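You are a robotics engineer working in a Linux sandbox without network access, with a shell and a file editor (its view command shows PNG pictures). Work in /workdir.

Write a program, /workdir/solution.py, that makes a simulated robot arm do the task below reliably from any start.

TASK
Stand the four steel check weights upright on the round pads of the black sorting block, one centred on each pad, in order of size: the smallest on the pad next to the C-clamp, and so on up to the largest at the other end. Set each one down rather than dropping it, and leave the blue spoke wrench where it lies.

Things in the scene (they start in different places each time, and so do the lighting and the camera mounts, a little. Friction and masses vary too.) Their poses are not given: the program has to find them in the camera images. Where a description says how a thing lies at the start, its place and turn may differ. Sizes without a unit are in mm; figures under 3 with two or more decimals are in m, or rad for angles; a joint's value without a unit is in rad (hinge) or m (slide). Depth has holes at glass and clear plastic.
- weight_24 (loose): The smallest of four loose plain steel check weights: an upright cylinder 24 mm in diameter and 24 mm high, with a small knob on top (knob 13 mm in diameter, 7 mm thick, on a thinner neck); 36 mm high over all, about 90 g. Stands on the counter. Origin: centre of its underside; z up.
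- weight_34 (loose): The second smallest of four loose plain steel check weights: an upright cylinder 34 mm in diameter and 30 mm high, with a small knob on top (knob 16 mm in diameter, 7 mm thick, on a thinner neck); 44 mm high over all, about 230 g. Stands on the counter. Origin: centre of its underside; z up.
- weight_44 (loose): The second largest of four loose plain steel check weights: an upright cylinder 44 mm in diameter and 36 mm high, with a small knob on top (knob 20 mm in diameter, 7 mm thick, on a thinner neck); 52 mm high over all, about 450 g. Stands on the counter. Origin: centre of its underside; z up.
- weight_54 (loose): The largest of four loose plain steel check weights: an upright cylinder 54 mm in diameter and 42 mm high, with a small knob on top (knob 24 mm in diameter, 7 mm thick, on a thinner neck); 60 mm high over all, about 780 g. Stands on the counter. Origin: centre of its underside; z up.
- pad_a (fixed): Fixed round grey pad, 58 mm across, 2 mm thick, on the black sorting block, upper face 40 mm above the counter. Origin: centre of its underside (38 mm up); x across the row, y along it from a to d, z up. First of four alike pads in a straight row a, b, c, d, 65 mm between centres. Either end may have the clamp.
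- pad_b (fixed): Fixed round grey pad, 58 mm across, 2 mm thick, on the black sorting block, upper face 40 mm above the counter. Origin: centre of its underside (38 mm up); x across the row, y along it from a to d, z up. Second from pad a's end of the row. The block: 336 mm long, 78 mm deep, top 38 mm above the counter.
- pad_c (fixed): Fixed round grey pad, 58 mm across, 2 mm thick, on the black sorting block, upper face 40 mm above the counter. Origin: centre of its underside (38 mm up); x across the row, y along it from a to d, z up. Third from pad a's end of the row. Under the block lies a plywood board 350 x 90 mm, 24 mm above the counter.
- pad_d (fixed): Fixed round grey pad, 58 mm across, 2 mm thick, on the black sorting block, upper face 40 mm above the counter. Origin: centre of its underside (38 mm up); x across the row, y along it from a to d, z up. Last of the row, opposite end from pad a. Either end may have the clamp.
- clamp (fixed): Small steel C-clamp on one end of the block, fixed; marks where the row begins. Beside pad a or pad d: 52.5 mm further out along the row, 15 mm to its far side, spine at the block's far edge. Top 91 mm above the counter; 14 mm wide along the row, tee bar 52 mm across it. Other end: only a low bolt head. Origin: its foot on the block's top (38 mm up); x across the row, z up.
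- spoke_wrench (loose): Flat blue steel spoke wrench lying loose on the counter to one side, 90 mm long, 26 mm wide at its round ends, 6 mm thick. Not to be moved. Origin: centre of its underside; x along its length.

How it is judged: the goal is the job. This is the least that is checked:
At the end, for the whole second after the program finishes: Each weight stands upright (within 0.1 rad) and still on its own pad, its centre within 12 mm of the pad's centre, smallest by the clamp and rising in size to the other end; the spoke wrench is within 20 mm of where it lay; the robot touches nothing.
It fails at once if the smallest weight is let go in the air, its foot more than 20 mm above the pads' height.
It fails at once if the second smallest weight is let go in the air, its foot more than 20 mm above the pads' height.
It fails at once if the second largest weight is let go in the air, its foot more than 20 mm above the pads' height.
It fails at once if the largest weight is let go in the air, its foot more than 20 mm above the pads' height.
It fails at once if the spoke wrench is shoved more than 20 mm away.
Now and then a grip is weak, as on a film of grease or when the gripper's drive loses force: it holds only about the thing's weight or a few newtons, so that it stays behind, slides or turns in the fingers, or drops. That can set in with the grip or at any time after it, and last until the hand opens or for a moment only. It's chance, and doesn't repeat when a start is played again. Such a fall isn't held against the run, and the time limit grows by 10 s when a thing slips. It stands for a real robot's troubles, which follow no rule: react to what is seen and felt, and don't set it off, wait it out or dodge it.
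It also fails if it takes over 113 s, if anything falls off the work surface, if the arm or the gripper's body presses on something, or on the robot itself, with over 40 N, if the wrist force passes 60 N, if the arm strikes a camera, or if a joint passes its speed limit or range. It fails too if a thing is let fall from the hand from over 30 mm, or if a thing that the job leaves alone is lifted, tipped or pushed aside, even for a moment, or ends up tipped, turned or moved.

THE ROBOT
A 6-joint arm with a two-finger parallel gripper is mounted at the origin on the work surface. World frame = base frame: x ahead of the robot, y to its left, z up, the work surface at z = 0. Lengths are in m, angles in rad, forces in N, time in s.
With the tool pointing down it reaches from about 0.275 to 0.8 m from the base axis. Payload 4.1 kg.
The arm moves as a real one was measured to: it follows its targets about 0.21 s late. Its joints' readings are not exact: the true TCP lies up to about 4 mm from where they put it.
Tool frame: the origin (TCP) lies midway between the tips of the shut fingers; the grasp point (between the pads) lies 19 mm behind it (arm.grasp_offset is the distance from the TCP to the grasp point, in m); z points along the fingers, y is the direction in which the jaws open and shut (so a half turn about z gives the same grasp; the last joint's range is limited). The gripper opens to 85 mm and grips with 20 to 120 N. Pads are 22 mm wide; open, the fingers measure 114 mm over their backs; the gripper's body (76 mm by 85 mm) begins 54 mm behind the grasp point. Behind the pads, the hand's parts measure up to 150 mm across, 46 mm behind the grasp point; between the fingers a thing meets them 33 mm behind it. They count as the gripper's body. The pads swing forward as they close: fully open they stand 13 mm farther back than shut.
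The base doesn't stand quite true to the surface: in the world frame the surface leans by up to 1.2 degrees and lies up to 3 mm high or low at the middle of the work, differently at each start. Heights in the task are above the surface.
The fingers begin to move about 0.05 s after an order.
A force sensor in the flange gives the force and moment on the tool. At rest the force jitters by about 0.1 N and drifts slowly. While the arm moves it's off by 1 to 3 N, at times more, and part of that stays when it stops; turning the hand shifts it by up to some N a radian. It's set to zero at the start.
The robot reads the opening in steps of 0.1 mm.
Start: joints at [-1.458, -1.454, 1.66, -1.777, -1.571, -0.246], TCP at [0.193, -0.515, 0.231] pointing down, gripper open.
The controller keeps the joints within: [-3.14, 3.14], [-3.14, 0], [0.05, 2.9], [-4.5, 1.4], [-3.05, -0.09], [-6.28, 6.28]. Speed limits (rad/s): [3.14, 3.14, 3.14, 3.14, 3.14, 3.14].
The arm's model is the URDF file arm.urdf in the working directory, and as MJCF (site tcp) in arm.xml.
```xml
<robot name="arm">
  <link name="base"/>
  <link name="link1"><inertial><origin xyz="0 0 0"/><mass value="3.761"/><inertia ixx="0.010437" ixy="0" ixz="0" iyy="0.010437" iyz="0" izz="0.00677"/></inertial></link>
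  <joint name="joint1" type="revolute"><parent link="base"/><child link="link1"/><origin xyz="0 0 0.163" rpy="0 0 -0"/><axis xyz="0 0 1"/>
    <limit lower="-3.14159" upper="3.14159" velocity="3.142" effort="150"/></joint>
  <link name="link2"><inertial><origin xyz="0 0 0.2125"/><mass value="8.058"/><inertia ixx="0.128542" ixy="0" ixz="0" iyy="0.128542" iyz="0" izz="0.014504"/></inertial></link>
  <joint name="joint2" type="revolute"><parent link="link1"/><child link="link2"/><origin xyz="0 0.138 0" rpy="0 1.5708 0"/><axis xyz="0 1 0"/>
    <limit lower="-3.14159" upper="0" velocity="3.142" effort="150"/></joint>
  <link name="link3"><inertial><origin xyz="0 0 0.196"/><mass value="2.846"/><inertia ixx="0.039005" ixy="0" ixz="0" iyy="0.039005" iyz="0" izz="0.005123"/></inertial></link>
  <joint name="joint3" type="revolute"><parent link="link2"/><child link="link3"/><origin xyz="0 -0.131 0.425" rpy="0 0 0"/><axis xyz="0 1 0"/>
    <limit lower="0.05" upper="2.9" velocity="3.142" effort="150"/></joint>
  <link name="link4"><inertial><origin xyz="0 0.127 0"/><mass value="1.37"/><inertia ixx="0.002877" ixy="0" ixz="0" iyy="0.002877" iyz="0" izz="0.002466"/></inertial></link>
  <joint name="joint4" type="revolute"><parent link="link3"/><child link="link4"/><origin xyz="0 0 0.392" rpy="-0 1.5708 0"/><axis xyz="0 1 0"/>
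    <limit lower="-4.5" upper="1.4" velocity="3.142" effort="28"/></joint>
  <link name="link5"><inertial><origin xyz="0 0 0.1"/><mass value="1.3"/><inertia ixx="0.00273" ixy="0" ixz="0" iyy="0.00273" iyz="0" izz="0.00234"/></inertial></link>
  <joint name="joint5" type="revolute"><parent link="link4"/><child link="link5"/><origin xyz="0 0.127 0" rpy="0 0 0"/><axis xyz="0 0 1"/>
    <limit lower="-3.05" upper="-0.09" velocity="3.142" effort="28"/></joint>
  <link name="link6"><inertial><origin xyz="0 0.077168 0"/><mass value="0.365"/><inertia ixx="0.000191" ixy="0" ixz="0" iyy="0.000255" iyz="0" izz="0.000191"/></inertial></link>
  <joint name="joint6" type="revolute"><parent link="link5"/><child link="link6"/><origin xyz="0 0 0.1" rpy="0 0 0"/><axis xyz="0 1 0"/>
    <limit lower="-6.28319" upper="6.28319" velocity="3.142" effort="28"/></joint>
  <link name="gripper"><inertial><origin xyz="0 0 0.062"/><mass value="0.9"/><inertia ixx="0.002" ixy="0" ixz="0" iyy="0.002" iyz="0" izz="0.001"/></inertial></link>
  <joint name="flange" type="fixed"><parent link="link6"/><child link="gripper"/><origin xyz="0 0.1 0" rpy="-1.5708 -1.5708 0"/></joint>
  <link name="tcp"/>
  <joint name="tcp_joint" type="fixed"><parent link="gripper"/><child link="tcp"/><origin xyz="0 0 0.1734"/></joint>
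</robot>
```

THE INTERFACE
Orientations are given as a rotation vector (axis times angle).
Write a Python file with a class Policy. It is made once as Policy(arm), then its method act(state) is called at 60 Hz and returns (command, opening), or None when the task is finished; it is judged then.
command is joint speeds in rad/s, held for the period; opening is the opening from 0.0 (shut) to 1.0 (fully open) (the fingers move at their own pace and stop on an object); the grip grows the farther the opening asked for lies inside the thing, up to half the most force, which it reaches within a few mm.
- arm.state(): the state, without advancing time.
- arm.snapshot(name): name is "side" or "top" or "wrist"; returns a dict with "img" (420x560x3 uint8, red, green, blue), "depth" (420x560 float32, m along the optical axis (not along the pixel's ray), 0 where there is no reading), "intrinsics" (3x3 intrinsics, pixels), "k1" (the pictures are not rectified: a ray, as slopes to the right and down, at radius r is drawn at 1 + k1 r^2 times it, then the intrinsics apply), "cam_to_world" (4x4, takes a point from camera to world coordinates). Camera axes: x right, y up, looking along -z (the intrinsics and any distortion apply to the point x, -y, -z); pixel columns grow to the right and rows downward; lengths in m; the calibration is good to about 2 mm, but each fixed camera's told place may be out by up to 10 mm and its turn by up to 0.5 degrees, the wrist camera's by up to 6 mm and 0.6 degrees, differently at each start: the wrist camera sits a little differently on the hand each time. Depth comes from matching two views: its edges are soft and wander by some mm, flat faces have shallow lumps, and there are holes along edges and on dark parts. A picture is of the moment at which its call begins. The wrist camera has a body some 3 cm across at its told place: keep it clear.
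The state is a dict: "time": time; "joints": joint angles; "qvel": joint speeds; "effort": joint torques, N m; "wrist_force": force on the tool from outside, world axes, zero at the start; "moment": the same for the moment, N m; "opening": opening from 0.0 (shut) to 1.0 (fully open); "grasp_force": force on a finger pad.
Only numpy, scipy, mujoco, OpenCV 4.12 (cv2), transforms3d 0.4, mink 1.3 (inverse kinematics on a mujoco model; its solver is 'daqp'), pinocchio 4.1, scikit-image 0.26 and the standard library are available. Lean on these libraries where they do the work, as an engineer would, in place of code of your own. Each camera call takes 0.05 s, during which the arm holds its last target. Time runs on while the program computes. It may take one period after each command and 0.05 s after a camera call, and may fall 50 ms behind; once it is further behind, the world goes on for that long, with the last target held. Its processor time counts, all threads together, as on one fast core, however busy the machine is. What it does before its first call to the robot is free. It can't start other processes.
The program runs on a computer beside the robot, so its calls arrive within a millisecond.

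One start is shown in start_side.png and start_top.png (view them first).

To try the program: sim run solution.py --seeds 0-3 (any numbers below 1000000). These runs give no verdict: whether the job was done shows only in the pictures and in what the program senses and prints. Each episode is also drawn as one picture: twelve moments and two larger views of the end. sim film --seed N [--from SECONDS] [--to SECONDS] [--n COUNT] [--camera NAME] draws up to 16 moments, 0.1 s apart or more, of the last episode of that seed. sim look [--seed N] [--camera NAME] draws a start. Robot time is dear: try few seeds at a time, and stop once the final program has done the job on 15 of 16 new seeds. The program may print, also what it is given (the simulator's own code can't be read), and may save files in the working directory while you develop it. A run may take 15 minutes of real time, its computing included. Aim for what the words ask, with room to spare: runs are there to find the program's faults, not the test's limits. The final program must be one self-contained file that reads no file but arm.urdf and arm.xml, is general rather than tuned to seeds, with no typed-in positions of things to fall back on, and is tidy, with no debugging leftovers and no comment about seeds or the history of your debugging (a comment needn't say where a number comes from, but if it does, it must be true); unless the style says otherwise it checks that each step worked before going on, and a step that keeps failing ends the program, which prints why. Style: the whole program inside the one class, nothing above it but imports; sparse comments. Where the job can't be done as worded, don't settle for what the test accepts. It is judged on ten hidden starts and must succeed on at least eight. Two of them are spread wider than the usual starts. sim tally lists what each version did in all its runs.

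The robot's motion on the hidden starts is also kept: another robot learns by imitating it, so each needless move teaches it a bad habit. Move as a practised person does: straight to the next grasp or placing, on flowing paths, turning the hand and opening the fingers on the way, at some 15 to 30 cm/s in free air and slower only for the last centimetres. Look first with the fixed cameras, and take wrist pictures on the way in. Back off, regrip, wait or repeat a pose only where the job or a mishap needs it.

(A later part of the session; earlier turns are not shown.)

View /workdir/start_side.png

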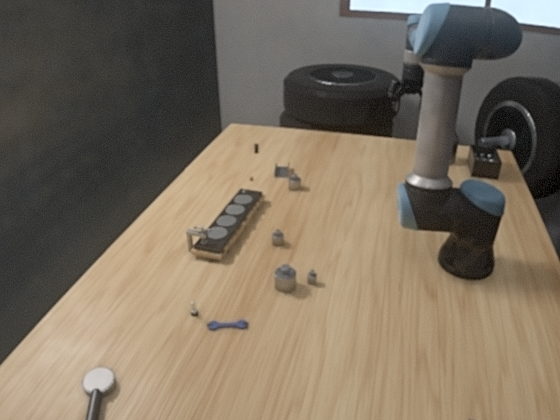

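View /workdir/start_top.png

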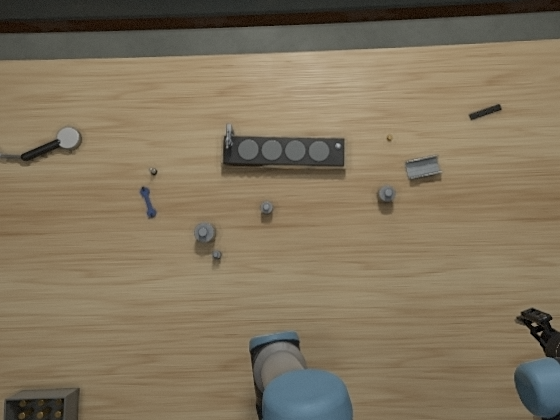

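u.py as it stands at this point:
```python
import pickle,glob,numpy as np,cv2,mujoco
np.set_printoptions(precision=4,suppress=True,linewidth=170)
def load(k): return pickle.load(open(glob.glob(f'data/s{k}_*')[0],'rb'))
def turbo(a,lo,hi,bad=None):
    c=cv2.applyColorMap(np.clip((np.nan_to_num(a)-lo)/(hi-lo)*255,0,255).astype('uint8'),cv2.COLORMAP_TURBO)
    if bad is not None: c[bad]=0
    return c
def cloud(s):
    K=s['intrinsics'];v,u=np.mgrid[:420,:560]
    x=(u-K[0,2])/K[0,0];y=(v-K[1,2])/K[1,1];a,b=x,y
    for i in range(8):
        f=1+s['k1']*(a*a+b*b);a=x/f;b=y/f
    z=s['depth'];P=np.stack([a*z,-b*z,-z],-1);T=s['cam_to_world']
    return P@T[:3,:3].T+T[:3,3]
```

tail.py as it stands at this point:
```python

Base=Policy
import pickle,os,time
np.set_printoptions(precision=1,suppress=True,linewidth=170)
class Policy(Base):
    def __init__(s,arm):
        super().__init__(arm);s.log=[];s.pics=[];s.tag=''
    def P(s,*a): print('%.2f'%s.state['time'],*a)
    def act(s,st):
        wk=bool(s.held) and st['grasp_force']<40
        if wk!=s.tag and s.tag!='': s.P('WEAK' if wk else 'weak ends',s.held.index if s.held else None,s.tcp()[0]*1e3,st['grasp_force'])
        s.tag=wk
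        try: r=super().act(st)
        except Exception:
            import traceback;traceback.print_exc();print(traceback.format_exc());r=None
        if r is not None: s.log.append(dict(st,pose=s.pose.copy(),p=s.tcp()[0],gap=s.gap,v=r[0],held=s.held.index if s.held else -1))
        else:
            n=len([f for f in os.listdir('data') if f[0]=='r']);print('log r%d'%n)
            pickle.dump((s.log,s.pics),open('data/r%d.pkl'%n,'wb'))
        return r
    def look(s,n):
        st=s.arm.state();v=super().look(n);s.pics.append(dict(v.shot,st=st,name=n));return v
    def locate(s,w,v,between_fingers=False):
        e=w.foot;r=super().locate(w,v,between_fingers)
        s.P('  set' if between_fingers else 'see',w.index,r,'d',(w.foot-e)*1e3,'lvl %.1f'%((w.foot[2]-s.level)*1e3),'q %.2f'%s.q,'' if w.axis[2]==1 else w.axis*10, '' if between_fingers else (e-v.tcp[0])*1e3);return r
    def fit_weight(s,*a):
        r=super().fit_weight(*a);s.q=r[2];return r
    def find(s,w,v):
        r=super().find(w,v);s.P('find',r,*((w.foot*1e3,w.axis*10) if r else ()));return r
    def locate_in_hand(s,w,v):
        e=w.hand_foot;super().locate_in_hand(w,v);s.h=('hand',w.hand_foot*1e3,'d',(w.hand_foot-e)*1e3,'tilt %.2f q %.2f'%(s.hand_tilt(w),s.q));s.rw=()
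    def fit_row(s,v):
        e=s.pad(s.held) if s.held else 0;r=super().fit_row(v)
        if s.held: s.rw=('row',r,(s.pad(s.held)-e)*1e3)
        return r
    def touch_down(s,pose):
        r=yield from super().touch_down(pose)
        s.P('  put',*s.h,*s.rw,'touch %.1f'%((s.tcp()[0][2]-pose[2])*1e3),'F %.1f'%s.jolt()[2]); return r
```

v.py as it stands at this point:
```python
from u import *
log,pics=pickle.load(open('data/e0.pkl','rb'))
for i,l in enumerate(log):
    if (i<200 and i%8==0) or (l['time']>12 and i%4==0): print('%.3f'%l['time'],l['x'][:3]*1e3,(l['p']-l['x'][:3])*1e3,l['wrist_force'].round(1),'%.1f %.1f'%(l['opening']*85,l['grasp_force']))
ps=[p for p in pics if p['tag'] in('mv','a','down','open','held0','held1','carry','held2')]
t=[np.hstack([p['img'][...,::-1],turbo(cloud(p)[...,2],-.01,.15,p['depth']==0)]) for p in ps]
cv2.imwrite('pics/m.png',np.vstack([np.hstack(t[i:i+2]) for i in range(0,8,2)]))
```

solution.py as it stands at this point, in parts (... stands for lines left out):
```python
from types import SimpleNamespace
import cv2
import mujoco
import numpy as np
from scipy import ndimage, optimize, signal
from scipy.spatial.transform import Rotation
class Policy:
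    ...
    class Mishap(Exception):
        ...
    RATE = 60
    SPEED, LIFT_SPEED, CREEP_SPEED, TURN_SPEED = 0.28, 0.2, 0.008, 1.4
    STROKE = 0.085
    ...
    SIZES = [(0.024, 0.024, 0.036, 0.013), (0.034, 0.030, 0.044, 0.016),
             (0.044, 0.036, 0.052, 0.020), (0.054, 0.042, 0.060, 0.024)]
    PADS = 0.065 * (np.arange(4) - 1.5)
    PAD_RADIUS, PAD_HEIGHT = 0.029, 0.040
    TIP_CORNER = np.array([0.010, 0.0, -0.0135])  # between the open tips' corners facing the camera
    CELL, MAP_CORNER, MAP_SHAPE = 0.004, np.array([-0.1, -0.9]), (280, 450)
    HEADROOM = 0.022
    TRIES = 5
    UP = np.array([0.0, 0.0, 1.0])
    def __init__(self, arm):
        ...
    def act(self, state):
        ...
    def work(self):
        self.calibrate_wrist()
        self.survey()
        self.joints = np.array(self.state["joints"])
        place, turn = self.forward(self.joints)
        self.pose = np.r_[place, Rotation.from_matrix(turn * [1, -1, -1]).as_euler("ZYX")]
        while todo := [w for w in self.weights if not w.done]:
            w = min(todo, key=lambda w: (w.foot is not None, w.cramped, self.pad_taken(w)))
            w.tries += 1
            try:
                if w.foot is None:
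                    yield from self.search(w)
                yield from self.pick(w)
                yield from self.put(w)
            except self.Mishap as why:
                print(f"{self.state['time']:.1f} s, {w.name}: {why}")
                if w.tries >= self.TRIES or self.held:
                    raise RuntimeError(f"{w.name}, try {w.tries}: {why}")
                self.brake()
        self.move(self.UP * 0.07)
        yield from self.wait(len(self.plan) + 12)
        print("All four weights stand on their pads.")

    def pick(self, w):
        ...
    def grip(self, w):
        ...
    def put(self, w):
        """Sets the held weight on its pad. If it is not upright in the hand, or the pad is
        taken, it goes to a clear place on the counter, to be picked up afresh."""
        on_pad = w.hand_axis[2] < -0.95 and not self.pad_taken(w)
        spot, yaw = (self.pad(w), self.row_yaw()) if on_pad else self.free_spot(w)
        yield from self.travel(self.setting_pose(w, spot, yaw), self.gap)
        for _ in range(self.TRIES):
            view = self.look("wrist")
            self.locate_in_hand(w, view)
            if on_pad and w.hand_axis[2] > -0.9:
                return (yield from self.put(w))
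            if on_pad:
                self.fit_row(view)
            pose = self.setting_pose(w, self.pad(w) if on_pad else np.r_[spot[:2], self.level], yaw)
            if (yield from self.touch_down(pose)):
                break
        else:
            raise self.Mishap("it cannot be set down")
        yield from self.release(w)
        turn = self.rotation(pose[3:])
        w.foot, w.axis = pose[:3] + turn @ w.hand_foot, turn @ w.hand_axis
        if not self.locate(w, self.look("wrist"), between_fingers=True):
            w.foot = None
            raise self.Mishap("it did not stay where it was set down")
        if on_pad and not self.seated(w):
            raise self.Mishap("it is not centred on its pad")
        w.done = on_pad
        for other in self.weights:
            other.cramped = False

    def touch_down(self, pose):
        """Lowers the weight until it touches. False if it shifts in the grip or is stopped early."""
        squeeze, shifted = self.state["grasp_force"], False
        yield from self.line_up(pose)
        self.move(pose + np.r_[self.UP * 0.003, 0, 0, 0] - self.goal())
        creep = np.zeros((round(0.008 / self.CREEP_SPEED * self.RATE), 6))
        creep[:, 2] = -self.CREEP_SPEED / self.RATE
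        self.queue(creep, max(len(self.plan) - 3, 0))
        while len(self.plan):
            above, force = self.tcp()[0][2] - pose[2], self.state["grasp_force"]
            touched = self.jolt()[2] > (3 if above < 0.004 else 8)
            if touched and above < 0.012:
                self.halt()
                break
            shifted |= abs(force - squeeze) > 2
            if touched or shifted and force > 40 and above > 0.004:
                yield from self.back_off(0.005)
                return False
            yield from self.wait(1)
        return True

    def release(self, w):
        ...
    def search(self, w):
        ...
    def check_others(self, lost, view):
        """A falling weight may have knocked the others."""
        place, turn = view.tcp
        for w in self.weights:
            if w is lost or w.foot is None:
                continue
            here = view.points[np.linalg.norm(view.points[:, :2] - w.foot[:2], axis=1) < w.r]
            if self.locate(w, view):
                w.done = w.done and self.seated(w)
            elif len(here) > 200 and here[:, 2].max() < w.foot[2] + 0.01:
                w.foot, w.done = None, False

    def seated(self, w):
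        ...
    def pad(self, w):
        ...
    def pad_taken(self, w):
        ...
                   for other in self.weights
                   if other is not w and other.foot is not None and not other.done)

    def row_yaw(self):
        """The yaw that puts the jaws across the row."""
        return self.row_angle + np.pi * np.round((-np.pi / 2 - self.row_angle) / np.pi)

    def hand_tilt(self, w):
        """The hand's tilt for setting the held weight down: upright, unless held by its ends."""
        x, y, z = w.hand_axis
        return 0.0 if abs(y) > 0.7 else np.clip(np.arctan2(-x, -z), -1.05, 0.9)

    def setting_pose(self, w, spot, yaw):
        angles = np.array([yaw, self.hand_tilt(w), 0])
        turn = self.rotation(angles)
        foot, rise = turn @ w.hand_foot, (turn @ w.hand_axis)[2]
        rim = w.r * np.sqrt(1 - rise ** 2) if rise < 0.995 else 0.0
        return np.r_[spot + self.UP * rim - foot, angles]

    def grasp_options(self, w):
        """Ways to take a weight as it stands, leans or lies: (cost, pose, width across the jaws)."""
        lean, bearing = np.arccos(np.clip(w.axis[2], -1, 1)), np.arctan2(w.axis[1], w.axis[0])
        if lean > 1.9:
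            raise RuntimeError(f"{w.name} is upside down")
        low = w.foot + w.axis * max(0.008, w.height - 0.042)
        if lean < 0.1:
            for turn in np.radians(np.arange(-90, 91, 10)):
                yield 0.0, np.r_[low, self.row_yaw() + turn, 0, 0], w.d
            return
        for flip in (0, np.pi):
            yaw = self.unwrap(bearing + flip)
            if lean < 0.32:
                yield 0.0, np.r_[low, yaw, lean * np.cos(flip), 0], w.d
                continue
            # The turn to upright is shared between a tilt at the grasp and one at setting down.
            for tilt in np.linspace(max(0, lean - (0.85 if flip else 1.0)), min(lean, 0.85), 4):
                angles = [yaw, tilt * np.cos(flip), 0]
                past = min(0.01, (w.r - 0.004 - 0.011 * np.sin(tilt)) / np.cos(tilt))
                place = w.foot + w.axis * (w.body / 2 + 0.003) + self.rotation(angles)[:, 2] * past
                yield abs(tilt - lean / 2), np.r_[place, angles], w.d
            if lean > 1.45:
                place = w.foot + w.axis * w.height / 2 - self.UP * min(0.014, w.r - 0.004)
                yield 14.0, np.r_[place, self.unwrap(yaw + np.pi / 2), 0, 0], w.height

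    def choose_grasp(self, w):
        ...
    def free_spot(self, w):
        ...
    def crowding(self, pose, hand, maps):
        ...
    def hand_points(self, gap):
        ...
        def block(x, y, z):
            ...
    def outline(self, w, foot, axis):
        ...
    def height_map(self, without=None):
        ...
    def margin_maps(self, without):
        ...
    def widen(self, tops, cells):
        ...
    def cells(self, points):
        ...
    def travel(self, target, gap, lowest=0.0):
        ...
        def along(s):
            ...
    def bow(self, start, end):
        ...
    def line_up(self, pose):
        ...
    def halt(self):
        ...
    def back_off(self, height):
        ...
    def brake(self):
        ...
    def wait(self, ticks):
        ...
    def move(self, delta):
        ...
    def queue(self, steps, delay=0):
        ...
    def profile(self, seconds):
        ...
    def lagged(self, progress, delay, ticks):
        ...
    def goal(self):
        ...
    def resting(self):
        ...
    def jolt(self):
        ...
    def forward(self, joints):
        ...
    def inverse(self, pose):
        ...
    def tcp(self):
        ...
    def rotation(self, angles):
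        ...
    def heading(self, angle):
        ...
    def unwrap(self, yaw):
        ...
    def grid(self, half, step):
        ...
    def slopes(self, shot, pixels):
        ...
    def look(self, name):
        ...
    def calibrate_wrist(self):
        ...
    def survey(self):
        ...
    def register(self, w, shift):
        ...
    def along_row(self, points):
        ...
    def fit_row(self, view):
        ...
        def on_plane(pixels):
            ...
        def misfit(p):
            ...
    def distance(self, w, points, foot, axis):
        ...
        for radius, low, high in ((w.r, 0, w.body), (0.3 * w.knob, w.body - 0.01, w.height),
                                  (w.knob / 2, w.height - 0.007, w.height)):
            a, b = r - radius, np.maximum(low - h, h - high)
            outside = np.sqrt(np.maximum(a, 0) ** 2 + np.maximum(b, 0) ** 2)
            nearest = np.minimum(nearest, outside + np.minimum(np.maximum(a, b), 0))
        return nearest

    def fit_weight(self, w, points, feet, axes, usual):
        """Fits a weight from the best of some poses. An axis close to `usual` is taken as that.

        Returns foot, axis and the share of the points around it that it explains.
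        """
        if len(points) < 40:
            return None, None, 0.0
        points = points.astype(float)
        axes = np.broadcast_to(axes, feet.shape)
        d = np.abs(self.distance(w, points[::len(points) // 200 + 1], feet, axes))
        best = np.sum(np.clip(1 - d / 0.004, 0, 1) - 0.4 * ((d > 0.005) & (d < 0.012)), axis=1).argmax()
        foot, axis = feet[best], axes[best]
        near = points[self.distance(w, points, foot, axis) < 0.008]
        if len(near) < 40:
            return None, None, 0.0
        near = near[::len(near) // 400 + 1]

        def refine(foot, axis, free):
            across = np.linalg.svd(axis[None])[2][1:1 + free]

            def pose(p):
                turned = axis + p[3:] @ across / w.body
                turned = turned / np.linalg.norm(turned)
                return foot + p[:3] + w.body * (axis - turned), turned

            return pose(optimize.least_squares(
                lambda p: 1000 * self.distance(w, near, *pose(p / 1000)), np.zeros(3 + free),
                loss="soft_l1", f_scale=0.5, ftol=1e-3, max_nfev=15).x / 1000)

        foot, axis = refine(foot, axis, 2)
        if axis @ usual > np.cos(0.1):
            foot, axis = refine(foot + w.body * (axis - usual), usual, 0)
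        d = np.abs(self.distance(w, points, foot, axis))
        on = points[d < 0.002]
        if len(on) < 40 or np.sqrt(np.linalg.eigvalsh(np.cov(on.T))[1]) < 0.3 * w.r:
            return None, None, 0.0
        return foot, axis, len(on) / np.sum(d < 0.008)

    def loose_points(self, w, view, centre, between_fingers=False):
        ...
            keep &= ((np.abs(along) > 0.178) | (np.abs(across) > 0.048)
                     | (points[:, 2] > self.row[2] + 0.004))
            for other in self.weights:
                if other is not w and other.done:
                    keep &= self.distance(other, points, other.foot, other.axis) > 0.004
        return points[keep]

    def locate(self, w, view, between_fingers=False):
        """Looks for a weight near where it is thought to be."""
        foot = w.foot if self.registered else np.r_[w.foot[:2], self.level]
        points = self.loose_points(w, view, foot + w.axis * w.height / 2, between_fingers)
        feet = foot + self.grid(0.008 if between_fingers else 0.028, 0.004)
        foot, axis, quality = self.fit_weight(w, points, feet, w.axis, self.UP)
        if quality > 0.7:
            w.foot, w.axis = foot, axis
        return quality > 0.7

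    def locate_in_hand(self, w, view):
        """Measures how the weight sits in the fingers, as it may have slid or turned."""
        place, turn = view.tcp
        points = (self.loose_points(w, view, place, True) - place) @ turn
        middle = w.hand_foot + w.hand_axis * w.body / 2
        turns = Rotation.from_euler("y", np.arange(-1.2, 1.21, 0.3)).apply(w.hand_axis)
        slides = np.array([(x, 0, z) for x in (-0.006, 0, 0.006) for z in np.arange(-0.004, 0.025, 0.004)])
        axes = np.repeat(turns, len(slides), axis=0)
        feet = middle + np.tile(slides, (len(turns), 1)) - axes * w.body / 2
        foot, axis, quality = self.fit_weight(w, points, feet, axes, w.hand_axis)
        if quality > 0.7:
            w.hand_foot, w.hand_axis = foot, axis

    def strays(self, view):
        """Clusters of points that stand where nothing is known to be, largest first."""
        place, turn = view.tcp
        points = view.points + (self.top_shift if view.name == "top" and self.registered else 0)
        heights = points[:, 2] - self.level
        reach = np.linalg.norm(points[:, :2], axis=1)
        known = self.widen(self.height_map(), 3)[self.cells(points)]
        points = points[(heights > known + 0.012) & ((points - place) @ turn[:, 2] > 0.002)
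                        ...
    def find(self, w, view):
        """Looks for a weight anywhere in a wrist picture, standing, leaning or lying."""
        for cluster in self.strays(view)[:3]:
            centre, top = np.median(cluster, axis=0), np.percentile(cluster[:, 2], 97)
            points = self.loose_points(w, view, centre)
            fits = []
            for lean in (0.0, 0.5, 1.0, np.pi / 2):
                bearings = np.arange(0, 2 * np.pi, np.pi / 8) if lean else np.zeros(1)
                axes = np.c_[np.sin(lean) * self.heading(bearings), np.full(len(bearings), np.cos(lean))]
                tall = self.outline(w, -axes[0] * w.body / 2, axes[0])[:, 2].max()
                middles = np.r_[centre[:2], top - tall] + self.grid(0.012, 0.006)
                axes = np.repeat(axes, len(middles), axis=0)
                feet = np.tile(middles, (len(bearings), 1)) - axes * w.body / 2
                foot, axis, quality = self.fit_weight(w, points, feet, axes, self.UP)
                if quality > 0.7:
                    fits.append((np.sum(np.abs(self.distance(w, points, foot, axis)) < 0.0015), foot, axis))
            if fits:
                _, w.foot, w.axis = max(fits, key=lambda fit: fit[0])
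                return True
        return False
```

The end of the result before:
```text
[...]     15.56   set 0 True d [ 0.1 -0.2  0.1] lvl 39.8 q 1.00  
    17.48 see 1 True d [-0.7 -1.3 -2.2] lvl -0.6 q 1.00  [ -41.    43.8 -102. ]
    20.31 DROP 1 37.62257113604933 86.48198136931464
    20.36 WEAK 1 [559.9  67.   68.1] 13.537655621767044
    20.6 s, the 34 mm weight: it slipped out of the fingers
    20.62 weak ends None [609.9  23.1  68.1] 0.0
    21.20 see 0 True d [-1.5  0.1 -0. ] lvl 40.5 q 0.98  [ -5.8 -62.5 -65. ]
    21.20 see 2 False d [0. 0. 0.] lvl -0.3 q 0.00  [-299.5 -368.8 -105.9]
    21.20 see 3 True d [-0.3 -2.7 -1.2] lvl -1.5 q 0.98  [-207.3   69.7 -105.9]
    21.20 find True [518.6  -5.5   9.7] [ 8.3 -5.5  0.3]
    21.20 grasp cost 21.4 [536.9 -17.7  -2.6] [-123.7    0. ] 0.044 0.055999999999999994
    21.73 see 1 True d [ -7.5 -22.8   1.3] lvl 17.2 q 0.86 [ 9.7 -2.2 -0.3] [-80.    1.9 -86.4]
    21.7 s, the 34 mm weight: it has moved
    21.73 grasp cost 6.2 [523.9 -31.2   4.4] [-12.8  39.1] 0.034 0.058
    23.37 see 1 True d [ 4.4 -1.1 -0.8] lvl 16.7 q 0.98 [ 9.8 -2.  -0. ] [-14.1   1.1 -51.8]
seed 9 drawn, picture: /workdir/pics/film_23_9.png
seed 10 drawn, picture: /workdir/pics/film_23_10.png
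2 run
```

```bash
cd /workdir; sim film --seed 9 --from 43.3 --to 46.9 --n 12 --camera wrist; sim film --seed 10 --from 23.2 --to 27.05 --n 12 --camera wrist; ls -t pics | head -3
```

View /workdir/pics/film_23_9.png

View /workdir/pics/film_23_10.png

```text
picture: /workdir/pics/part_0_9.png
picture: /workdir/pics/part_1_10.png
part_1_10.png
part_0_9.png
film_23_10.png
```

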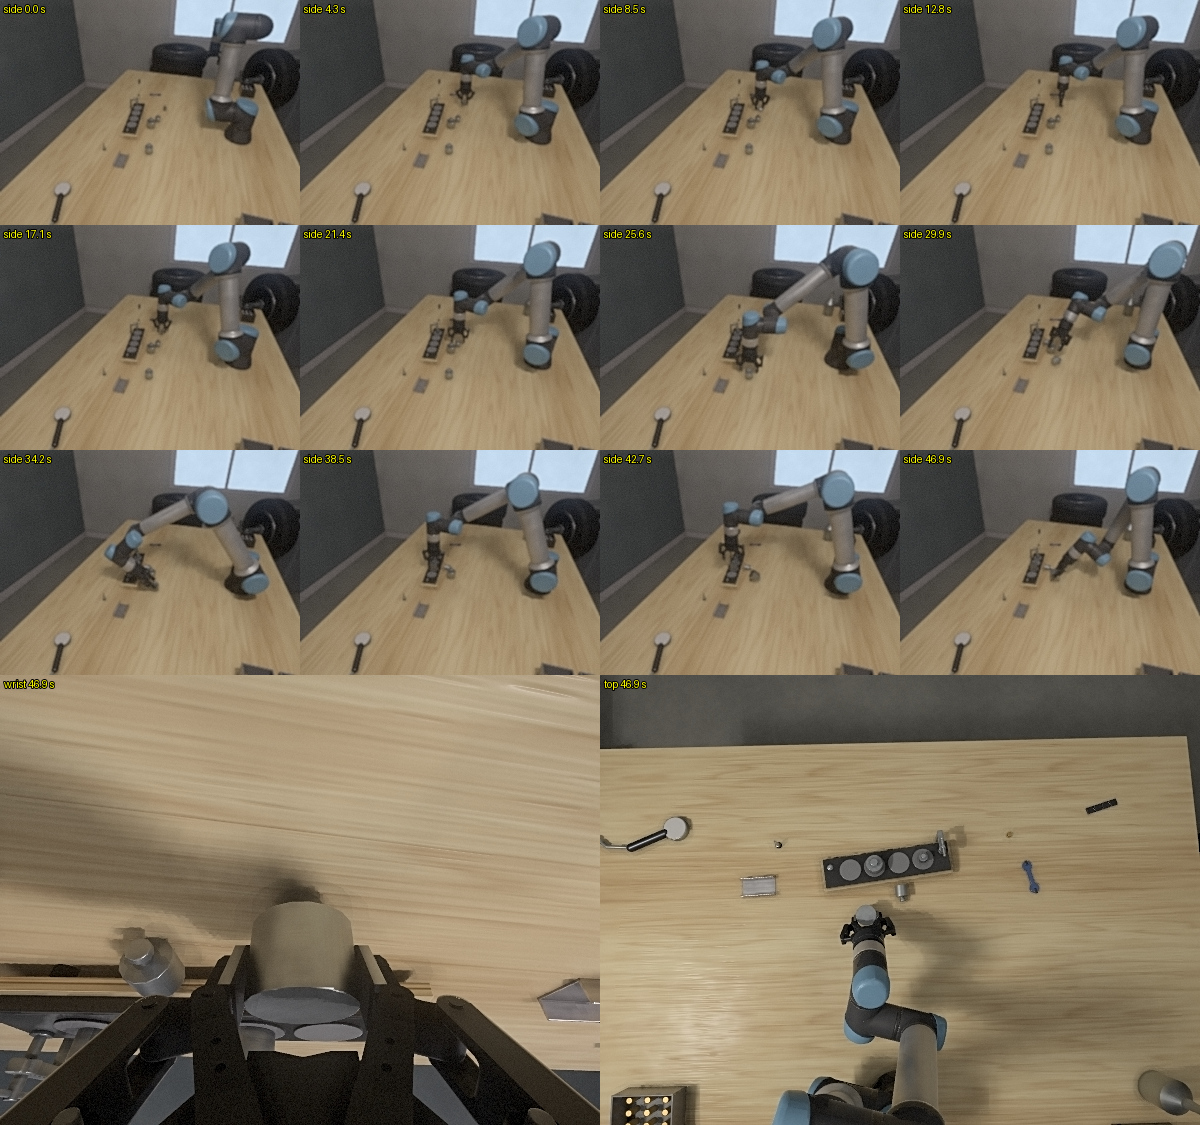

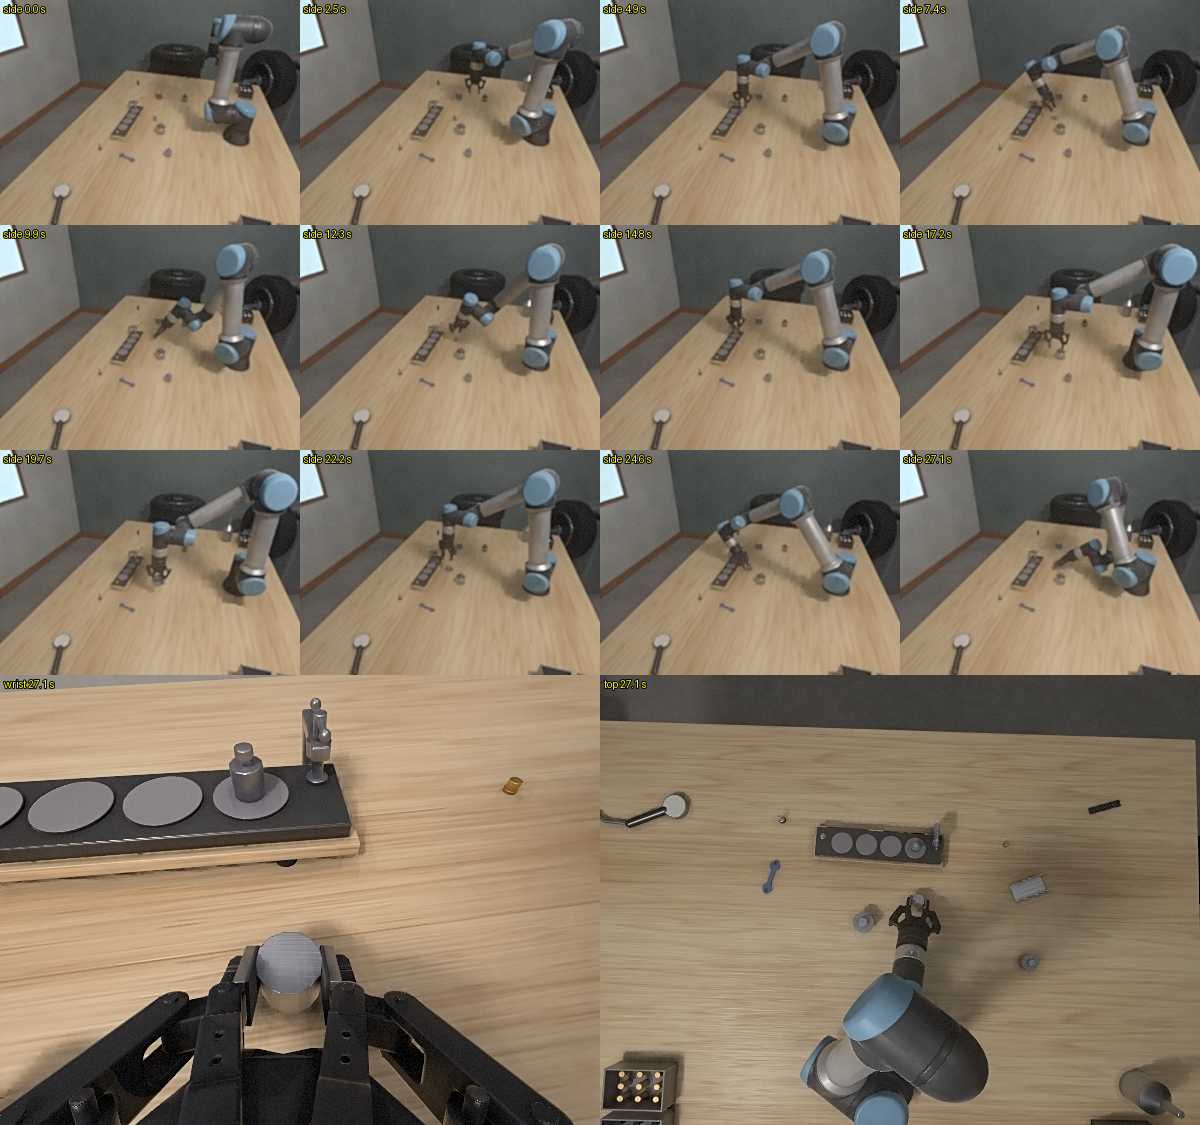

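View /workdir/pics/part_0_9.png

View /workdir/pics/part_1_10.png

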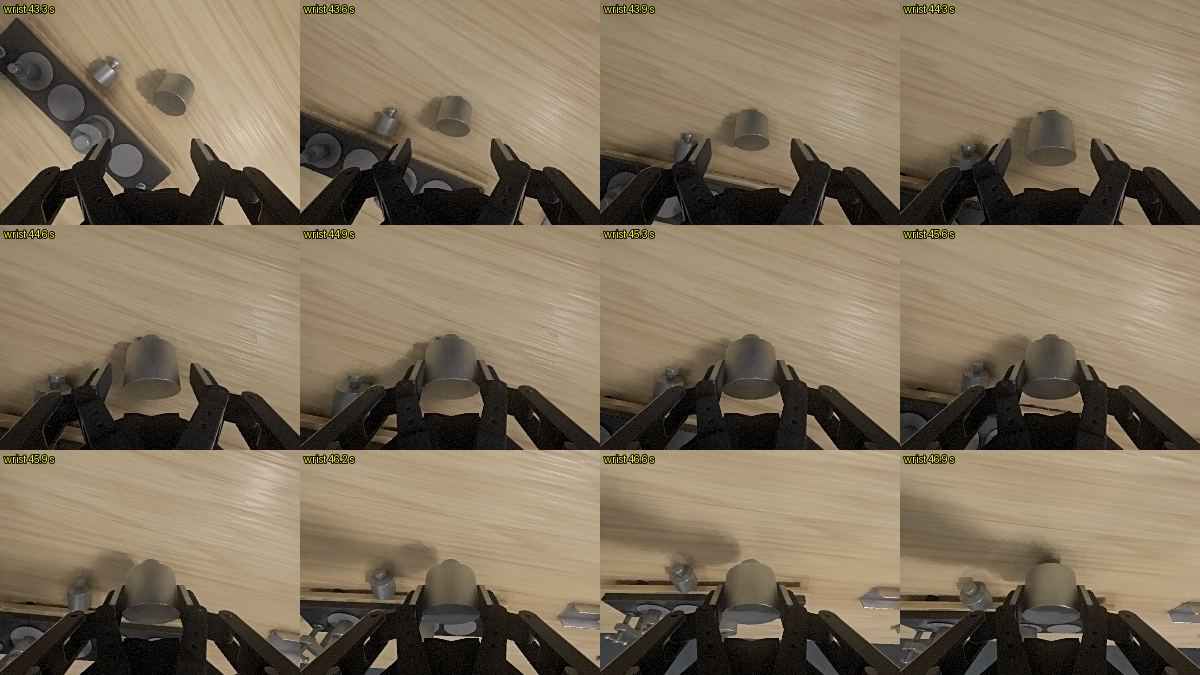

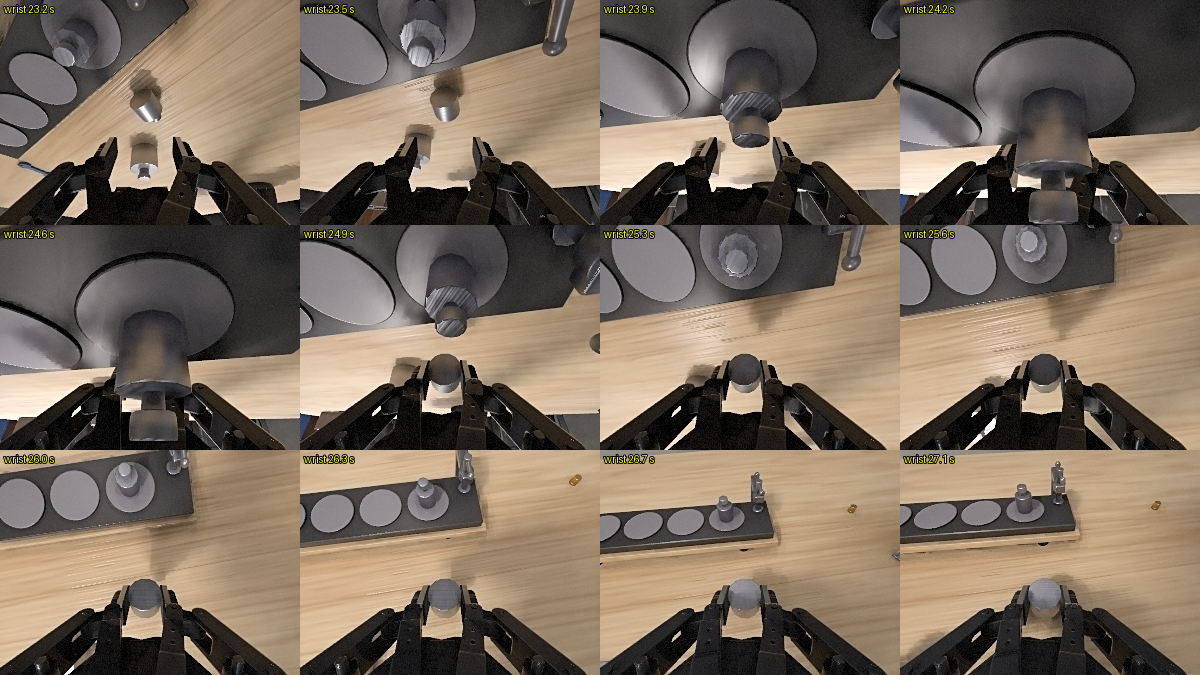

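```bash
cd /workdir; cat > e2.py <<'E'
exec(open('ed.py').read())
fn('fit_weight','''
    def fit_weight(self, w, view, points, feet, axes, usual):
        """Fits a weight to points, from the best of some poses; None if it does not fit.

        An axis that comes out close to `usual` is taken to be that.
        """
        if len(points) < 40:
            return None
        points = points.astype(float)
        axes = np.broadcast_to(axes, feet.shape)
        d = np.abs(self.distance(w, points[::len(points) // 200 + 1], feet, axes))
        best = np.sum(np.clip(1 - d / 0.004, 0, 1) - 0.4 * ((d > 0.005) & (d < 0.012)), axis=1).argmax()
        foot, axis = self.refine(w, points, feet[best], axes[best], 2)
        if axis @ usual > np.cos(0.1):
            foot, axis = self.refine(w, points, foot + w.body * (axis - usual), usual, 0)
        poses = [(foot, axis)]
        if axis[2] < 0.9:
            poses.append(self.refine(w, points, foot + axis * w.body, -axis, 2))
        fits = []
        for foot, axis in poses:
            d = np.abs(self.distance(w, points, foot, axis))
            on = points[d < 0.002]
            if len(on) < 40 or np.linalg.eigvalsh(np.cov(on.T))[1] < (0.3 * w.r) ** 2:
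                continue
            knob = foot + axis * (w.height - 0.0035) + np.vstack([np.eye(3), -np.eye(3)]) * 0.002
            if len(on) > 0.7 * np.sum(d < 0.008) and self.seen_through(view, knob).mean() < 0.5:
                fits.append(SimpleNamespace(foot=foot, axis=axis, support=np.sum(d < 0.0015)))
        return max(fits, key=lambda fit: fit.support, default=None)

    def refine(self, w, points, foot, axis, free_angles):
        near = points[self.distance(w, points, foot, axis) < 0.008]
        if len(near) < 40:
            return foot, axis
        near = near[::len(near) // 400 + 1]
        across = np.linalg.svd(axis[None])[2][1:1 + free_angles]

        def pose(mm):
            turned = axis + mm[3:] @ across / (1000 * w.body)
            turned = turned / np.linalg.norm(turned)
            return foot + mm[:3] / 1000 + w.body * (axis - turned), turned

        return pose(optimize.least_squares(
            lambda mm: 1000 * self.distance(w, near, *pose(mm)), np.zeros(3 + free_angles),
            loss="soft_l1", f_scale=0.5, ftol=1e-3, max_nfev=15).x)

    def seen_through(self, view, points):
        """Which points the camera sees past, so that nothing can be there."""
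        local = (points - view.eye) @ view.axes * [1, -1, -1]
        pixels = cv2.projectPoints(local, np.zeros(3), np.zeros(3), view.shot["intrinsics"],
                                   np.array([view.shot["k1"], 0, 0, 0]))[0][:, 0]
        depth = ndimage.map_coordinates(view.shot["depth"], pixels.T[::-1], order=0)
        return depth > local[:, 2] + 0.006
''')
fn('locate','''
    def locate(self, w, view, between_fingers=False):
        """Looks for a weight near where it is thought to be."""
        foot = w.foot if self.registered else np.r_[w.foot[:2], self.level]
        points = self.loose_points(w, view, foot + w.axis * w.height / 2, between_fingers)
        feet = foot + self.grid(0.008 if between_fingers else 0.028, 0.004)
        fit = self.fit_weight(w, view, points, feet, w.axis, self.UP)
        if fit:
            w.foot, w.axis = fit.foot, fit.axis
        return bool(fit)
''')
fn('locate_in_hand','''
    def locate_in_hand(self, w, view):
        """Measures how the weight sits in the fingers, as it may have slid or turned."""
        place, turn = view.tcp
        middle = place + turn @ (w.hand_foot + w.hand_axis * w.body / 2)
        turns = Rotation.from_euler("y", np.arange(-1.2, 1.21, 0.3)).apply(w.hand_axis) @ turn.T
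        slides = np.array([turn[:, 0] * x - self.UP * down
                           for x in (-0.006, 0, 0.006) for down in np.arange(-0.004, 0.025, 0.004)])
        axes = np.repeat(turns, len(slides), axis=0)
        feet = middle + np.tile(slides, (len(turns), 1)) - axes * w.body / 2
        points = self.loose_points(w, view, middle, between_fingers=True)
        fit = self.fit_weight(w, view, points, feet, axes, turn @ w.hand_axis)
        if fit:
            w.hand_foot, w.hand_axis = (fit.foot - place) @ turn, fit.axis @ turn
        return bool(fit)
''')
rep("""                foot, axis, quality = self.fit_weight(w, points, feet, axes, self.UP)
                if quality > 0.7:
                    fits.append((np.sum(np.abs(self.distance(w, points, foot, axis)) < 0.0015), foot, axis))
            if fits:
                _, w.foot, w.axis = max(fits, key=lambda fit: fit[0])
                return True
""","""                fits.append(self.fit_weight(w, view, points, feet, axes, self.UP))
            if any(fits):
                fit = max(filter(None, fits), key=lambda fit: fit.support)
                w.foot, w.axis = fit.foot, fit.axis
                return True
""")
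rep("(0.0, 0.5, 1.0, np.pi / 2)","(0.0, 0.5, 1.0, np.pi / 2, 2.2, np.pi)")
rep("            self.locate_in_hand(w, view)\n","            seen = self.locate_in_hand(w, view)\n")
rep("self.touch_down(pose))","self.touch_down(pose, 0.003 if seen else 0.022))")
rep("def touch_down(self, pose):","def touch_down(self, pose, doubt):")
rep('''"""Lowers the weight until it touches. False if it shifts in the grip or is stopped early."""''','''"""Lowers the weight until it touches, slowly over the height that is in doubt.

        False if it shifts in the grip or is stopped early.
        """''')
rep("self.UP * 0.003, 0, 0, 0]","self.UP * doubt, 0, 0, 0]")
rep("round(0.008 / self.CREEP_SPEED","round((doubt + 0.005) / self.CREEP_SPEED")
rep("(3 if above < 0.004 else 8)","(3 if above < doubt + 0.001 else 8)")
rep("touched and above < 0.012","touched and above < 0.016")
rep("force > 40 and above > 0.004","force > 40 and above > doubt + 0.001")
fn('hand_tilt','''
    def hand_tilt(self, w):
        """The hand's tilt that stands the held weight up or, if that is too far, lays it level."""
        x, y, z = w.hand_axis
        if abs(y) > 0.7:
            return 0.0
        tilt = np.arctan2(-x, -z)
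        if not -1.2 < tilt < 1.05:
            tilt -= np.copysign(np.pi / 2, tilt)
        return np.clip(tilt, -1.05, 0.9)
''')
fn('setting_pose','''
    def setting_pose(self, w, spot, yaw):
        angles = np.array([yaw, self.hand_tilt(w), 0])
        turn = self.rotation(angles)
        axis = turn @ w.hand_axis
        below = self.outline(w, np.zeros(3), axis)[:, 2].min() if axis[2] < 0.995 else 0.0
        return np.r_[spot - self.UP * below - turn @ w.hand_foot, angles]
''')
rep("""        if lean > 1.9:
            raise RuntimeError(f"{w.name} is upside down")
""","""        swing = lean if lean < 1.75 else lean - np.pi / 2
""")
rep("""            # The turn to upright is shared between a tilt at the grasp and one at setting down.
            for tilt in np.linspace(max(0, lean - (0.85 if flip else 1.0)), min(lean, 0.85), 4):""",
"""            # The swing to upright (from knob down: to level) is shared between two tilts of the
            # hand, one at the grasp and one at setting down.
            for tilt in np.linspace(max(0, swing - (0.85 if flip else 1.0)), min(swing, 0.85), 4):""")
rep("abs(tilt - lean / 2)","abs(tilt - swing / 2)")
rep("if lean > 1.45:","if abs(w.axis[2]) < 0.12:")
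rep("""            w.tries += 1
            try:
""","""            w.tries += 1
            if w.tries > self.TRIES:
                raise RuntimeError(f"{w.name} is not on its pad after {self.TRIES} tries")
            try:
""")
rep("""                if w.tries >= self.TRIES or self.held:
                    raise RuntimeError(f"{w.name}, try {w.tries}: {why}")
""","")
rep("""raise self.Mishap("it cannot be set down")""","""raise RuntimeError(f"{w.name} cannot be set down")""")
rep("TRIES = 5","TRIES = 8")
rep("w.done = w.done and self.seated(w)","w.done = w.done and self.seated(w, 0.008)")
rep("not self.seated(w):","not self.seated(w, 0.005):")
fn('seated','''
    def seated(self, w, tolerance):
        return np.linalg.norm(w.foot - self.pad(w)) < tolerance and w.axis[2] > 0.995
''')
open('solution.py','w').write(s)
s=open('tail.py').read()
rep("""    def fit_weight(s,*a):
        r=super().fit_weight(*a);s.q=r[2];return r
""","""    def fit_weight(s,*a):
        r=super().fit_weight(*a);s.q=r.support if r else 0;return r
""")
s=s.replace("q %.2f","n %d").replace("super().locate_in_hand(w,v)","r=super().locate_in_hand(w,v)").replace("s.rw=()","s.rw=();return r").replace("touch_down(s,pose)","touch_down(s,pose,d)").replace("touch_down(pose)","touch_down(pose,d)").replace("s.P('  put',","s.P('  put',r,").replace("        s.P('  set' if","        (r or np.linalg.norm((e-v.tcp[0])[:2])<.12) and s.P('  set' if")
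open('tail.py','w').write(s)
E
python e2.py; cat > v.py <<'E'
from u import *
from solution import Policy
class A:
    def __init__(s,d): s.d=d
    def snapshot(s,n): return s.d[n]
    def state(s): return s.d['st']
d=load(8);p=Policy(A(d));p.state=d['st'];p.calibrate_wrist();p.survey();sh=np.array([-8.3,-8,-2.9])/1e3
p.register(p.weights[0],sh);p.level=-.003;p.pose=np.r_[.6,0,.1,-1.5,0,0]
p.weights[0].foot=p.pad(p.weights[0]);w=p.weights[1];w.foot=np.array([.556,-.0226,.0144]);w.axis=np.array([-.991,-.13,0.01])
print(p.along_row(w.foot),p.row)
maps=p.margin_maps(w)
for c,pose,wd in p.grasp_options(w): print(c,pose,p.crowding(pose,p.hand_points(wd+.012),maps))
cv2.imwrite('pics/m.png',cv2.resize(turbo(maps[0][::-1,::-1][40:190,100:350],0,.06),None,fx=5,fy=5,interpolation=0))
E
python v.py
```

View /workdir/pics/m.png

```text
(np.float64(-0.026257904122363902), np.float64(0.061631823104475424)) [0.614  0.011  0.0371]
0.2196019199396353 [ 0.5426 -0.0244  0.0074 -3.0112  0.5608  0.    ] inf
0.1232006399798784 [ 0.543  -0.0243  0.0083 -3.0112  0.6572  0.    ] inf
0.02679936002012162 [ 0.5433 -0.0243  0.0091 -3.0112  0.7536  0.    ] inf
0.06960191993963527 [ 0.5435 -0.0242  0.0098 -3.0112  0.85    0.    ] inf
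14.0 [ 0.5342 -0.0255  0.0016 -1.4404  0.      0.    ] inf
0.06960191993963527 [ 0.5431 -0.0243  0.0088  0.1304 -0.7108  0.    ] inf
0.023200639979878424 [ 0.5433 -0.0243  0.0091  0.1304 -0.7572  0.    ] inf
0.023200639979878424 [ 0.5434 -0.0243  0.0095  0.1304 -0.8036  0.    ] inf
0.06960191993963527 [ 0.5435 -0.0242  0.0098  0.1304 -0.85    0.    ] inf
14.0 [ 0.5342 -0.0255  0.0016 -4.582   0.      0.    ] inf
```

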